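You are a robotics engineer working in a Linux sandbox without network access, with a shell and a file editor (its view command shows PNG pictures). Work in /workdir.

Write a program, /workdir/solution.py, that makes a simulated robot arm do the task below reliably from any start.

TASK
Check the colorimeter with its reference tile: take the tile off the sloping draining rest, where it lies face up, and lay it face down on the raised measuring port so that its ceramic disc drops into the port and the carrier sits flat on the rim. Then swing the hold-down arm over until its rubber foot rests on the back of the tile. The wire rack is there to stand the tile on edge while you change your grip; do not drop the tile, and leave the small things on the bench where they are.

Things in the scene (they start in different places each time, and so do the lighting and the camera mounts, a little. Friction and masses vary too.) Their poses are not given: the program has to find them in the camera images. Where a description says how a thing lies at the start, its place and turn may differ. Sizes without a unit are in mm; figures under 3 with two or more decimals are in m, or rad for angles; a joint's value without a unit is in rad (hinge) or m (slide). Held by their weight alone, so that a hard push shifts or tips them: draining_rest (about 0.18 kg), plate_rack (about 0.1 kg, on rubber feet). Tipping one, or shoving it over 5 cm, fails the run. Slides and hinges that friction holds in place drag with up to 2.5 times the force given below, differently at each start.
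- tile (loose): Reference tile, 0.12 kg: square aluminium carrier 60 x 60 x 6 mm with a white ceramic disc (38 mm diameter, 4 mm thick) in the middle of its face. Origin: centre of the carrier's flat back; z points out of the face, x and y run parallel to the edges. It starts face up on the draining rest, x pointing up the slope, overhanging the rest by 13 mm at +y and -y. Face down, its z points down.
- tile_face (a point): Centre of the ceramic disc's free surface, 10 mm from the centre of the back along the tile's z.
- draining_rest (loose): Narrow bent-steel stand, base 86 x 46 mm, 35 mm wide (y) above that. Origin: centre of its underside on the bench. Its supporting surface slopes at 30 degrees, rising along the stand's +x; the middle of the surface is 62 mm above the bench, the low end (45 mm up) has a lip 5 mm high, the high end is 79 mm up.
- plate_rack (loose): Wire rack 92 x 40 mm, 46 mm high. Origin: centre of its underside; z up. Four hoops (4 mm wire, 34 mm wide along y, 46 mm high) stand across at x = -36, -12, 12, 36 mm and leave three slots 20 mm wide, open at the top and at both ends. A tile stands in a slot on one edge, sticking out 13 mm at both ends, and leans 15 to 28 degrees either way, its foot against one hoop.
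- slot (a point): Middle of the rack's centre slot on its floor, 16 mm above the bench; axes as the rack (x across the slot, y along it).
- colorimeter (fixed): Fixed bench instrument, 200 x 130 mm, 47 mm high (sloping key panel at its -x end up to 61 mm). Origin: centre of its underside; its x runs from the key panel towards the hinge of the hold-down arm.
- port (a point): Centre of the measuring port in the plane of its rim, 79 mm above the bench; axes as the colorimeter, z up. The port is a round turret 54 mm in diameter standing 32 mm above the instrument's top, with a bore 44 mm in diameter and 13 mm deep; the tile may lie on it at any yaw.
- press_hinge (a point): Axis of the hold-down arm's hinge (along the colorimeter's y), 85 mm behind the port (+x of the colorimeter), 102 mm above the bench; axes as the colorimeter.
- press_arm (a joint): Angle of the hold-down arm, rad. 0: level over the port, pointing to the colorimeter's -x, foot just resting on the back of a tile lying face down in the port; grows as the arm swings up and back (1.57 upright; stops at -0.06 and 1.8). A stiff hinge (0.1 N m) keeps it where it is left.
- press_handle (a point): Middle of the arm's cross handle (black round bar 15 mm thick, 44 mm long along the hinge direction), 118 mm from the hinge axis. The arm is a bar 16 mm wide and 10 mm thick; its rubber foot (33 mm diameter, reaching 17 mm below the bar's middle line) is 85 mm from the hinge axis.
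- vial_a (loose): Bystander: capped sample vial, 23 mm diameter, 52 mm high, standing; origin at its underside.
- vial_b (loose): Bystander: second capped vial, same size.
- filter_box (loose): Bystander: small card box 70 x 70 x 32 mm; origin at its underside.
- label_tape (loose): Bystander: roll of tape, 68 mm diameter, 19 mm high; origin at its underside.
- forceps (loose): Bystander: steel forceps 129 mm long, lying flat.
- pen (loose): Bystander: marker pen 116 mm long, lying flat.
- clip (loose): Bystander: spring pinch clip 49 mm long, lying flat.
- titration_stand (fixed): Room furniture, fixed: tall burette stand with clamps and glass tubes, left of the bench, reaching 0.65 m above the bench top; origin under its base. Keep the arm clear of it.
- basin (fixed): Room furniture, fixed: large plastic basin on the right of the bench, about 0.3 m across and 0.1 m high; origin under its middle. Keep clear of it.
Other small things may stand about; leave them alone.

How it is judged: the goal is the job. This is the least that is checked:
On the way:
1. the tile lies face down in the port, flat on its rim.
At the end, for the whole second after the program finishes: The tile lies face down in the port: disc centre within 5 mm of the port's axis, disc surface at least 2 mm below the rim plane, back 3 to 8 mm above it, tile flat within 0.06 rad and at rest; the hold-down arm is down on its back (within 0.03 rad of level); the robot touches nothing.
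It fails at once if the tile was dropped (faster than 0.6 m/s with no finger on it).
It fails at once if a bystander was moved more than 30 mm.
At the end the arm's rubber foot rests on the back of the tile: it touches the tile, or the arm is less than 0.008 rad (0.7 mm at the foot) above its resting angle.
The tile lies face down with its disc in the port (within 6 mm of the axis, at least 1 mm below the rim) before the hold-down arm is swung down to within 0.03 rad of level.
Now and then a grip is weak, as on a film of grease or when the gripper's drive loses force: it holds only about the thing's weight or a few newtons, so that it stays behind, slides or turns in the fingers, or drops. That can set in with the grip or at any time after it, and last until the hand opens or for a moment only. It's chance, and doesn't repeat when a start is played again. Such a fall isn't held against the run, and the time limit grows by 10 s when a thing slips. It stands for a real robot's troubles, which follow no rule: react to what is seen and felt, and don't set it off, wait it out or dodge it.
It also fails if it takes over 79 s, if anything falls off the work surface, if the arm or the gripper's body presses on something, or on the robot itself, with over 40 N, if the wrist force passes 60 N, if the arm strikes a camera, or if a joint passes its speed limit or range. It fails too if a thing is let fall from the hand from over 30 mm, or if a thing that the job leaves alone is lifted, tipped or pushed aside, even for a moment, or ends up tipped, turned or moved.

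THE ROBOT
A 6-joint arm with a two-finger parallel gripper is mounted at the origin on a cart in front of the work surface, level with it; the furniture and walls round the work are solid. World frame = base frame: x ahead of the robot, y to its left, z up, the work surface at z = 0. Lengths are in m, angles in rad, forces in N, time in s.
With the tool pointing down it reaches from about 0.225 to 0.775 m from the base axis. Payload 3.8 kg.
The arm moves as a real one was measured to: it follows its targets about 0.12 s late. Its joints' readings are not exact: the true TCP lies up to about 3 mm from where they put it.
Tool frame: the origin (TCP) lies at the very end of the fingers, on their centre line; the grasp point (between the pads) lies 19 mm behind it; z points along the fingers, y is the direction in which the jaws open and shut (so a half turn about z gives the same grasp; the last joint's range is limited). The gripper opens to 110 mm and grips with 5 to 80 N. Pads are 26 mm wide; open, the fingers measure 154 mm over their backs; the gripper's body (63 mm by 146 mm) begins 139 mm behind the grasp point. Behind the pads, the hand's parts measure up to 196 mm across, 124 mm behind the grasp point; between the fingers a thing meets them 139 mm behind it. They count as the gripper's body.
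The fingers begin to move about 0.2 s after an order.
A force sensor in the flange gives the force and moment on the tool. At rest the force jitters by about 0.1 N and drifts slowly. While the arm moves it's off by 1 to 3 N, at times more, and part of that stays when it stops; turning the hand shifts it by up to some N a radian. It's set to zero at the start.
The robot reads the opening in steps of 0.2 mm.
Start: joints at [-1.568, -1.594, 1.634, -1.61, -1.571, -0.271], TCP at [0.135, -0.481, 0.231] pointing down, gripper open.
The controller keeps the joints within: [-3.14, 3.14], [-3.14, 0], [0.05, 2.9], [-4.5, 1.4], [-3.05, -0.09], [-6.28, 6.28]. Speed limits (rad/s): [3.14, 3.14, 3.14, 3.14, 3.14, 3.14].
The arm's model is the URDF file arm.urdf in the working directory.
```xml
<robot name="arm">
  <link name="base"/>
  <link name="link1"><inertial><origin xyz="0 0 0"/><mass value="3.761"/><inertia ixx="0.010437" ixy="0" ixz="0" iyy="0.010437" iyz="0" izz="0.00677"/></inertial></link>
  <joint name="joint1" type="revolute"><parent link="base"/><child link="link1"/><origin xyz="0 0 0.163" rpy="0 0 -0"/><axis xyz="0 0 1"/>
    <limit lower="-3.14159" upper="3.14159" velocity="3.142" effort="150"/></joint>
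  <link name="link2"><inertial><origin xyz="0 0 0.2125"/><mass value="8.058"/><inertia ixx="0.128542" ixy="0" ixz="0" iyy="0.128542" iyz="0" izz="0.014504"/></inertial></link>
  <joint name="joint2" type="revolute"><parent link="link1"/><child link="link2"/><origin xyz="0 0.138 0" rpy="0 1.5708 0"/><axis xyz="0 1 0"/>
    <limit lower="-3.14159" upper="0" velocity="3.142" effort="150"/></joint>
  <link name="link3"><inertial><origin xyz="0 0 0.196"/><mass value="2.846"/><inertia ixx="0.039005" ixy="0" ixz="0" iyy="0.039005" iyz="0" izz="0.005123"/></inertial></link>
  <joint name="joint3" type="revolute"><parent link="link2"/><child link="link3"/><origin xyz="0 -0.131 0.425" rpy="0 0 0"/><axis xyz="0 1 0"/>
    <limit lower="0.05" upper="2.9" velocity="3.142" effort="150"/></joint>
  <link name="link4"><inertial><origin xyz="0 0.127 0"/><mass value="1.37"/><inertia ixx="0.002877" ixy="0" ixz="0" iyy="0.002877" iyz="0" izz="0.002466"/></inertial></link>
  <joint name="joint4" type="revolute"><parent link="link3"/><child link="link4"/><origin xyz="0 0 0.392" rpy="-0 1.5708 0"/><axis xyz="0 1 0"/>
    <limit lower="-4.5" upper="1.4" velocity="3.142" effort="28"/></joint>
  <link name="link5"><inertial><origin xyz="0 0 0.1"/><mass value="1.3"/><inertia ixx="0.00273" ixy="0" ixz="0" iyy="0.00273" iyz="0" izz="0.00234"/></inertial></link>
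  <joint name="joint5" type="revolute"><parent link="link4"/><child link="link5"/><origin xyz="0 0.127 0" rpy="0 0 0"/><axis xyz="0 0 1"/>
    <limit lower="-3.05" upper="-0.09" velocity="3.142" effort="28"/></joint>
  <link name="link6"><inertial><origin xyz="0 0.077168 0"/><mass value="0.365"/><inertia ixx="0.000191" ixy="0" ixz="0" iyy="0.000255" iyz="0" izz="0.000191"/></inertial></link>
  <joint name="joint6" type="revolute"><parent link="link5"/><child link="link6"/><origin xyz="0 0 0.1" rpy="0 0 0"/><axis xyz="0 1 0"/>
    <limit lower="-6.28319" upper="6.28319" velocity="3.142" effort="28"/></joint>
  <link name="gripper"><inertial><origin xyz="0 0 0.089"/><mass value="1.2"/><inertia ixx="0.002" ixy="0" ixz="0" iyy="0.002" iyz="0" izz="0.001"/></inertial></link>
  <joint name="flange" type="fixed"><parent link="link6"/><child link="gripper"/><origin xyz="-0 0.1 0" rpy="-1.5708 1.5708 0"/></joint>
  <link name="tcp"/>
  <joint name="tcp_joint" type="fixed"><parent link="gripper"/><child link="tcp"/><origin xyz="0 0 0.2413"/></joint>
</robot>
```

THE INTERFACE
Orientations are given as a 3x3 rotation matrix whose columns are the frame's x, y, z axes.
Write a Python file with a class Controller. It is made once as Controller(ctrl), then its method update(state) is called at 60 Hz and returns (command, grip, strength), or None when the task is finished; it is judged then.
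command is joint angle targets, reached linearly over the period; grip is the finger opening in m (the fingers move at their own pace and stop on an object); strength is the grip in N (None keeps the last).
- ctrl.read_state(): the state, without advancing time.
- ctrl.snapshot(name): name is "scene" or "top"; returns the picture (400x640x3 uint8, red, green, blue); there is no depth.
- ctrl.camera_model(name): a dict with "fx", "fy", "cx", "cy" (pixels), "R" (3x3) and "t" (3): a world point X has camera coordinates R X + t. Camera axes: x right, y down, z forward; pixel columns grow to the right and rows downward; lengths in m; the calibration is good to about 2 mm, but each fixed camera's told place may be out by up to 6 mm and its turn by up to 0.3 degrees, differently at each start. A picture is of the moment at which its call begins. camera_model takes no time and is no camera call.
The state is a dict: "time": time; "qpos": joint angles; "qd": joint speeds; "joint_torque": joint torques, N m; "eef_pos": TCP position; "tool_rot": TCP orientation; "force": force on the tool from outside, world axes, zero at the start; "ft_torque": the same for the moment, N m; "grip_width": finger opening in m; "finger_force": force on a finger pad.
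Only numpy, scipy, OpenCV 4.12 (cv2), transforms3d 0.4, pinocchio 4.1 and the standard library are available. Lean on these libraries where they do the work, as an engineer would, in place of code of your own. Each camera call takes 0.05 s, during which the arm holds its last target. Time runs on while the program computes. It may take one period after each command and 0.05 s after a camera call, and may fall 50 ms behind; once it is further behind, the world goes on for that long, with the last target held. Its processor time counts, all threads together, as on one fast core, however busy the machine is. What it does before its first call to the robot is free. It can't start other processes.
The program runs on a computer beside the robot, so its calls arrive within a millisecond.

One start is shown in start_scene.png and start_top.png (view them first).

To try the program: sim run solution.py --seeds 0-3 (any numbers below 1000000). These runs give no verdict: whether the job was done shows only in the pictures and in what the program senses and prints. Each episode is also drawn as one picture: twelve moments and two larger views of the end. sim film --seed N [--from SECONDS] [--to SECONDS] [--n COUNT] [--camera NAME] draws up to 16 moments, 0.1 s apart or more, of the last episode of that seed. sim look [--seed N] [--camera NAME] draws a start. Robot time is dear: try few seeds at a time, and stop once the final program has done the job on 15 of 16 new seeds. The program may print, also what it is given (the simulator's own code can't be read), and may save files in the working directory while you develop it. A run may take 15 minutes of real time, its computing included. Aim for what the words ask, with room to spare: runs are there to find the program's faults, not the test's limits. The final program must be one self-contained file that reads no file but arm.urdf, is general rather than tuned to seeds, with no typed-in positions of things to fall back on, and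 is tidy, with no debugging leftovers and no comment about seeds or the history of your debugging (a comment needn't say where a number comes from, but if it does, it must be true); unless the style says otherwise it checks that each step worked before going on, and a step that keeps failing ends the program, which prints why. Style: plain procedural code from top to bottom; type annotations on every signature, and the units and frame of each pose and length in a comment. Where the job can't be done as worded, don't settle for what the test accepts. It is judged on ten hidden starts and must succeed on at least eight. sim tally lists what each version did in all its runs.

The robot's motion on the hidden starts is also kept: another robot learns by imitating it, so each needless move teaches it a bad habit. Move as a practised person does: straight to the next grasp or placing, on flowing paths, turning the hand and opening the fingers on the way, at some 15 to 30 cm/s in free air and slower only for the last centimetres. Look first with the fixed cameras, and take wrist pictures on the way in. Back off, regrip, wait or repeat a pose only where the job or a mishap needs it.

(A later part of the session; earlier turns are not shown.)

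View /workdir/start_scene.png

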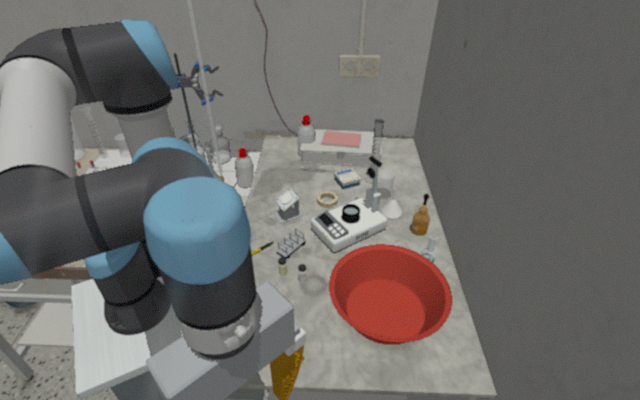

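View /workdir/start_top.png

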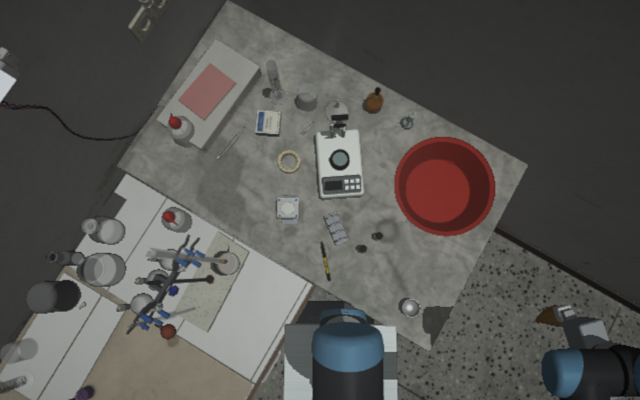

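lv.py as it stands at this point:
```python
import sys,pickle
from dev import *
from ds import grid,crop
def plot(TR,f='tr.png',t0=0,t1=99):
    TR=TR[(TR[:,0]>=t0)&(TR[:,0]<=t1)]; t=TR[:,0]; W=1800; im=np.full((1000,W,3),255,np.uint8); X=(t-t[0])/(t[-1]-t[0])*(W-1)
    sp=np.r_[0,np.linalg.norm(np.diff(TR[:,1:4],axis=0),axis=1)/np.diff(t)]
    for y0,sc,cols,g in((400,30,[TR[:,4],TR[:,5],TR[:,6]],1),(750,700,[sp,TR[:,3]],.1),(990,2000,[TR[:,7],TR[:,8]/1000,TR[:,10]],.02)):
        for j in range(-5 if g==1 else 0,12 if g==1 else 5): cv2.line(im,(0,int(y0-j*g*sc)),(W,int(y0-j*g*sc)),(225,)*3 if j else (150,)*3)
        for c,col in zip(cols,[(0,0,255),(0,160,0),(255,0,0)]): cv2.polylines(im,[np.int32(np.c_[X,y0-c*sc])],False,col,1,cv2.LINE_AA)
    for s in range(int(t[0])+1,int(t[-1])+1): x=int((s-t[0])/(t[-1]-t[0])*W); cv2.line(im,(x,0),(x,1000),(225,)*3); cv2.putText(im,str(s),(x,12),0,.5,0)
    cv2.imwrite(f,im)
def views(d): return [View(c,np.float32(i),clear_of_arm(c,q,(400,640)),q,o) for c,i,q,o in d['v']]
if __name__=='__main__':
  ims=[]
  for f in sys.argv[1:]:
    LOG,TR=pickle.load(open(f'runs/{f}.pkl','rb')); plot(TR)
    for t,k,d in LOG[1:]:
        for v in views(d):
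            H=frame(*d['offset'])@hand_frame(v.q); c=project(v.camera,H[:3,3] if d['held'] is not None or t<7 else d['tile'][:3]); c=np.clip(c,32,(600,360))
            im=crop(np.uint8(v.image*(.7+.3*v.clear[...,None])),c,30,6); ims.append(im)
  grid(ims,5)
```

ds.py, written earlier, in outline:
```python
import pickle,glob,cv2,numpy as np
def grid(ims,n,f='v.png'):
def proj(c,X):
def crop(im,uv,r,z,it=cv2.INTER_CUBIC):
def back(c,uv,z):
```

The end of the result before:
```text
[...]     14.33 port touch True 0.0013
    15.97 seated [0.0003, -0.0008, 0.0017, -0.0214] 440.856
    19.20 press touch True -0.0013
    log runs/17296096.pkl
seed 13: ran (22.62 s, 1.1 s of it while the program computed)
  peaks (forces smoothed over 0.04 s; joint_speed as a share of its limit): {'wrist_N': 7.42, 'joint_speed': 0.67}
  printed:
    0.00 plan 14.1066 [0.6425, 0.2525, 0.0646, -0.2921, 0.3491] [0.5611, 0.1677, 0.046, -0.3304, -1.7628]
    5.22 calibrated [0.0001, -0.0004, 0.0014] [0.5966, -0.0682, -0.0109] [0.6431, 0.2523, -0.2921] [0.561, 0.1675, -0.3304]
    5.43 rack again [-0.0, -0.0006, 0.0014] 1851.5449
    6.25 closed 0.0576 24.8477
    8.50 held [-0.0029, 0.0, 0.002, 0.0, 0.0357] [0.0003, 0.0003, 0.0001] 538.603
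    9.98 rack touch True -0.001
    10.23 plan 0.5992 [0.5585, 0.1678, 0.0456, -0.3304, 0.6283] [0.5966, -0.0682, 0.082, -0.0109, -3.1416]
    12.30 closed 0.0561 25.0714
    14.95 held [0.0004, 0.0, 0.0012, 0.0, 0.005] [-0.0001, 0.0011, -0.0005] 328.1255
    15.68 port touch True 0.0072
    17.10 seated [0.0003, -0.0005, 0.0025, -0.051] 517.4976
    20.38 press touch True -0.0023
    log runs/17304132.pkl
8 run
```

```bash
cd /workdir; sim film --seed 6 --from 7.5 --to 8.1 --n 2 --camera top;  sim film --seed 6 --from 7.5 --to 8.1 --n 2 --camera scene; cat > t5.py <<'E'
import sys
from lv import *
import dev
dev.note=lambda *a:None
def over(v,parts,c,r=22,z=8):
    c=np.clip(c,r+2,(600,360)); im=crop(np.uint8(v.image*(.7+.3*v.clear[...,None])),c,r,z); o=np.array([int(c[0])-r+1,int(c[1])-r+1])
    im=cv2.normalize(im,None,0,255,cv2.NORM_MINMAX)
    for p,k in parts:
        if k in(1,3,4): cv2.polylines(im,[cv2.convexHull(np.int32(((project(v.camera,p)-o+.5)*z-.5)*16))],True,(0,255,0),1,cv2.LINE_AA,4)
    return im
if __name__=='__main__':
  ims=[]
  for f in sys.argv[1:]:
    LOG,TR=pickle.load(open(f'runs/{f}.pkl','rb'))
    for t,k,d in LOG[2:]:
        V=views(d)
        if d['held'] is None: continue
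        held,off,ev=finish(find_held_tile(V,d['held'],d['offset']))[:3]
        print(f,round(t,1),((held-d['held'])*1e3).round(1),((off-d['offset'])*1e3).round(1),round(ev))
        for v in V:
            T=frame(*off)@hand_frame(v.q)@frame(*held); ims.append(over(v,tile_parts(T,eye_of(v.camera)),project(v.camera,T[:3,3])))
  grid(ims,4)
E
python t5.py 17238218 17267975 17300201 17296096 17304132 17254262
```

View /workdir/v.png

```text
picture: /workdir/pics/part_0_6.png
picture: /workdir/pics/part_1_6.png
17238218 8.0 [  1.    0.    4.2   0.  -10.8] [-2.2 -0.1 -0.2] 557
17238218 14.1 [  0.4   0.   -0.1   0.  -70.1] [-1.4 -0.6 -1.1] 369
17267975 7.4 [  0.9   0.   -2.1   0.  -44.5] [-0.6 -0.7  0.8] 328
17267975 12.9 [ -1.5   0.    3.1   0.  -25.6] [ 1.2  0.2 -2.7] 466
17300201 7.8 [  0.5   0.   -0.7   0.  -59.1] [-0.8  2.   0.1] 321
17300201 14.0 [  -3.9    0.    -1.8    0.  -110.2] [ 0.  -0.7 -2.2] 613
17296096 7.3 [ 2.5  0.   1.   0.  -3.4] [-0.8  0.6 -0.5] 42
17296096 12.8 [-3.8  0.   2.4  0.  93. ] [ 2.2  1.1 -1.1] 438
17304132 8.0 [-2.9  0.   2.   0.  35.7] [ 0.3  0.7 -1.4] 539
17304132 14.4 [0.4 0.  1.2 0.  5. ] [-0.4  0.8 -0.5] 328
17254262 9.9 [-0.7  0.   1.4  0.  26.3] [-1.9 -0.9  0.6] 401
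17254262 16.4 [ -3.2   0.    1.3   0.  -71.6] [0.6 1.6 0.3] 350
```

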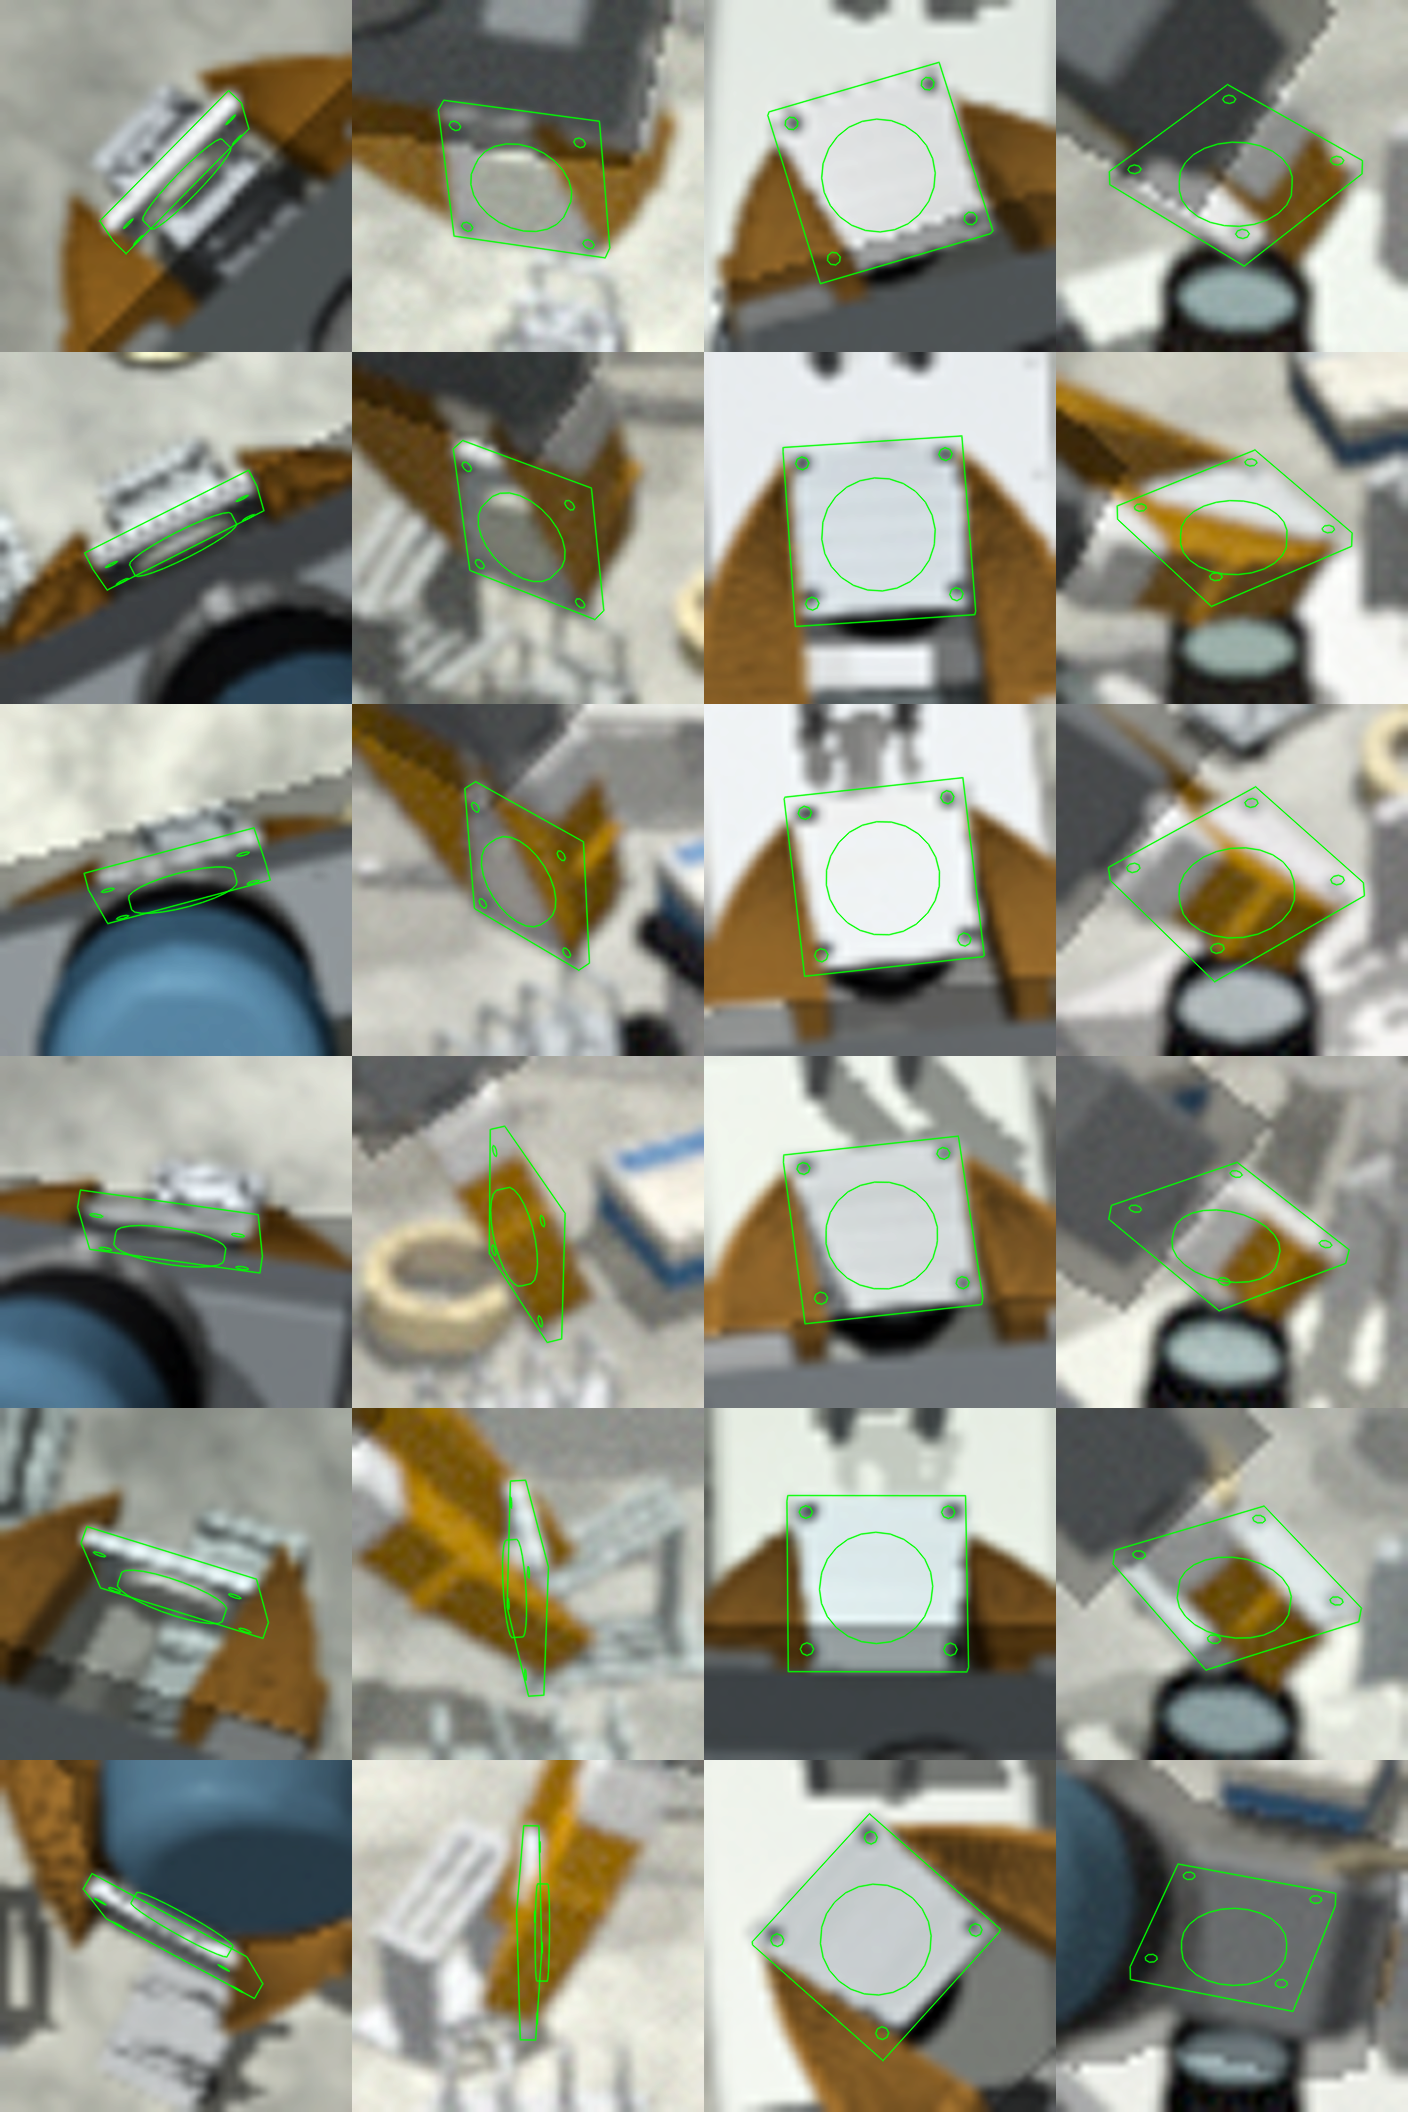

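View /workdir/pics/part_0_6.png

View /workdir/pics/part_1_6.png

```bash
cd /workdir; python - <<'E'
from lv import *
LOG,TR=pickle.load(open('runs/17304132.pkl','rb')); plot(TR,t0=8,t1=21)
E
sim film --seed 13 --from 9.8 --to 16.2 --n 16 --camera scene
```

View /workdir/tr.png

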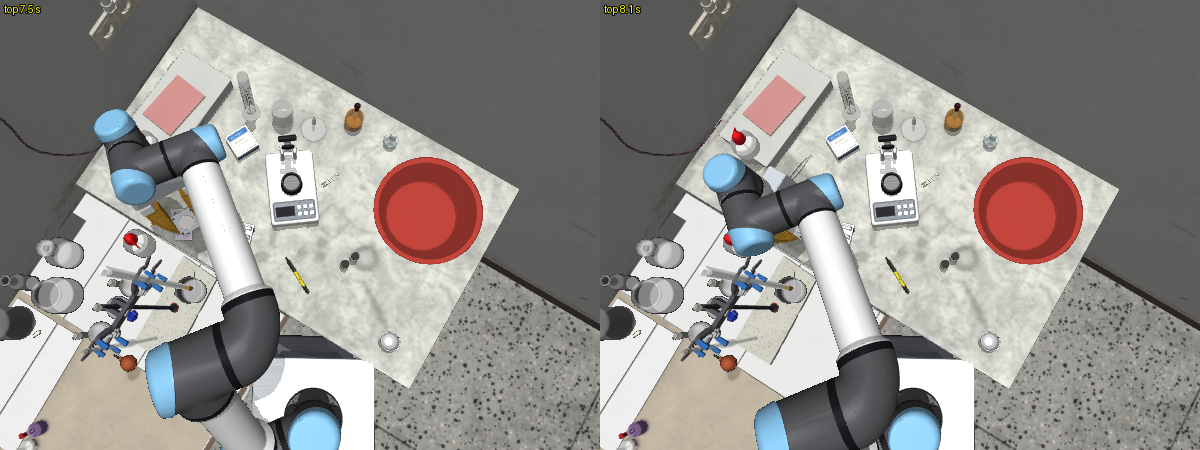

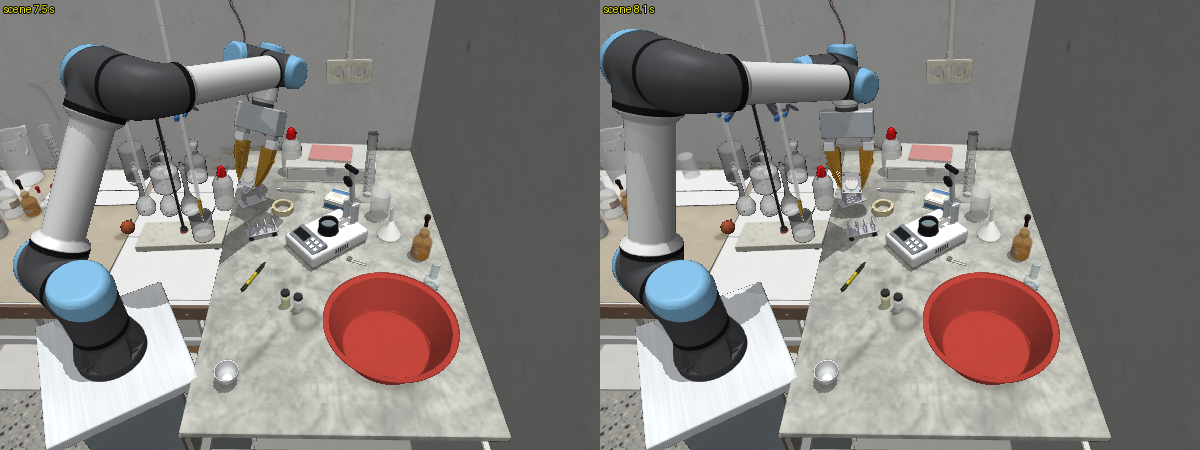

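```text
picture: /workdir/pics/part_2_13.png
```

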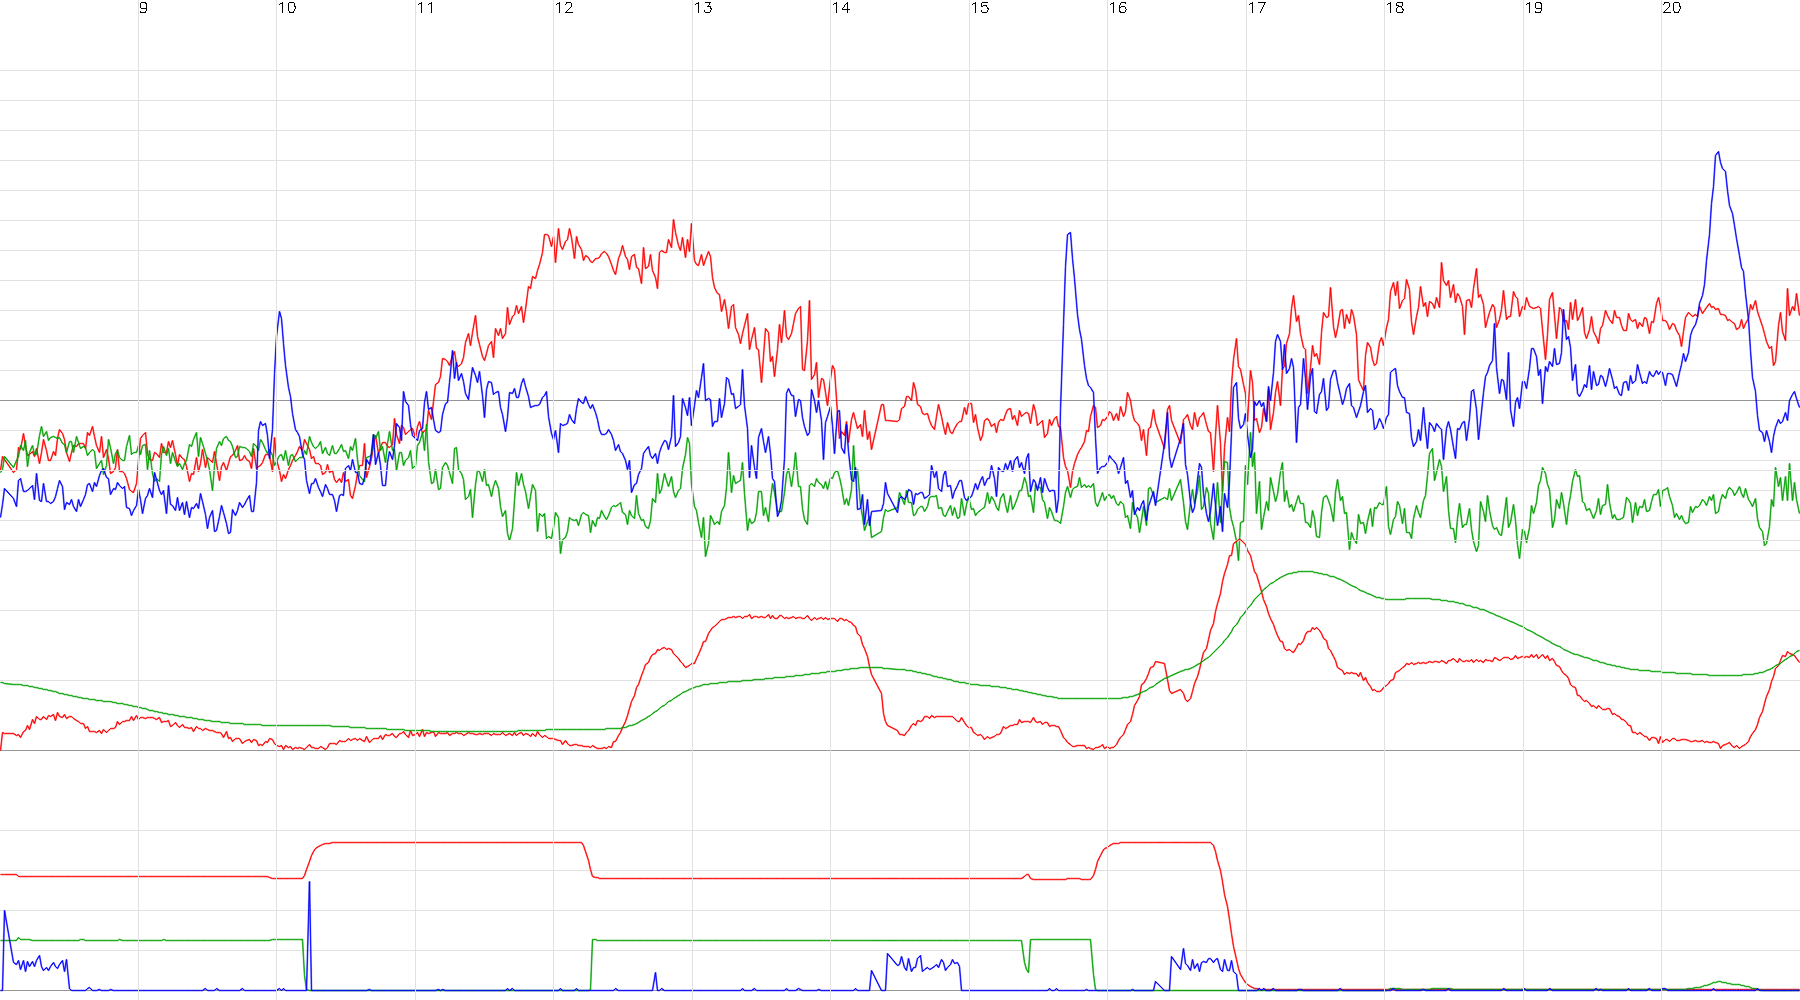

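```bash
cd /workdir; python - <<'E'
from lv import *
from ds import DS
d=DS[2]
a=cv2.resize(d['top'][215:335,110:230],None,fx=8,fy=8,interpolation=cv2.INTER_CUBIC)
d2=DS[4]['more'][4]; 
b=cv2.resize(d['scene'][20:140,140:260],None,fx=8,fy=8,interpolation=cv2.INTER_CUBIC)
for im,(ox,oy) in((a,(110,215)),(b,(140,20))):
    for x in range(0,640,10):
        cv2.putText(im,str(x),((x-ox)*8,10),0,.35,(255,255,0)); cv2.putText(im,str(x),(0,(x-oy)*8+8),0,.35,(255,255,0))
grid([a,b],2)
s=np.array([0.499,0.3621,0.0646+.045,0.0301,0.6283]); g=hand_for(raised(tile_in_slot([.459,.197],2.9368,.04,.0055),.07),np.array([0,0,0,0,-.5236-.6283]))
for u in(.2,.3,.35,.4,.45,.5):
    h=s+u*(g-s); b=np.arctan2(h[1],h[0])-.3; q=solve_joints(h,np.array([b,-1.5,1.9,-1.97,-1.57,b-h[3]])); print(u,link_balls(q)[[49,50]].round(3).tolist())
E
```

View /workdir/v.png

```text
0.2 [[0.512, 0.367, 0.446], [0.491, 0.357, 0.455]]
0.3 [[0.458, 0.349, 0.446], [0.436, 0.339, 0.452]]
0.35 [[0.434, 0.334, 0.444], [0.412, 0.324, 0.449]]
0.4 [[0.414, 0.316, 0.442], [0.391, 0.306, 0.445]]
0.45 [[0.398, 0.296, 0.44], [0.374, 0.287, 0.442]]
0.5 [[0.386, 0.274, 0.437], [0.363, 0.266, 0.438]]
```

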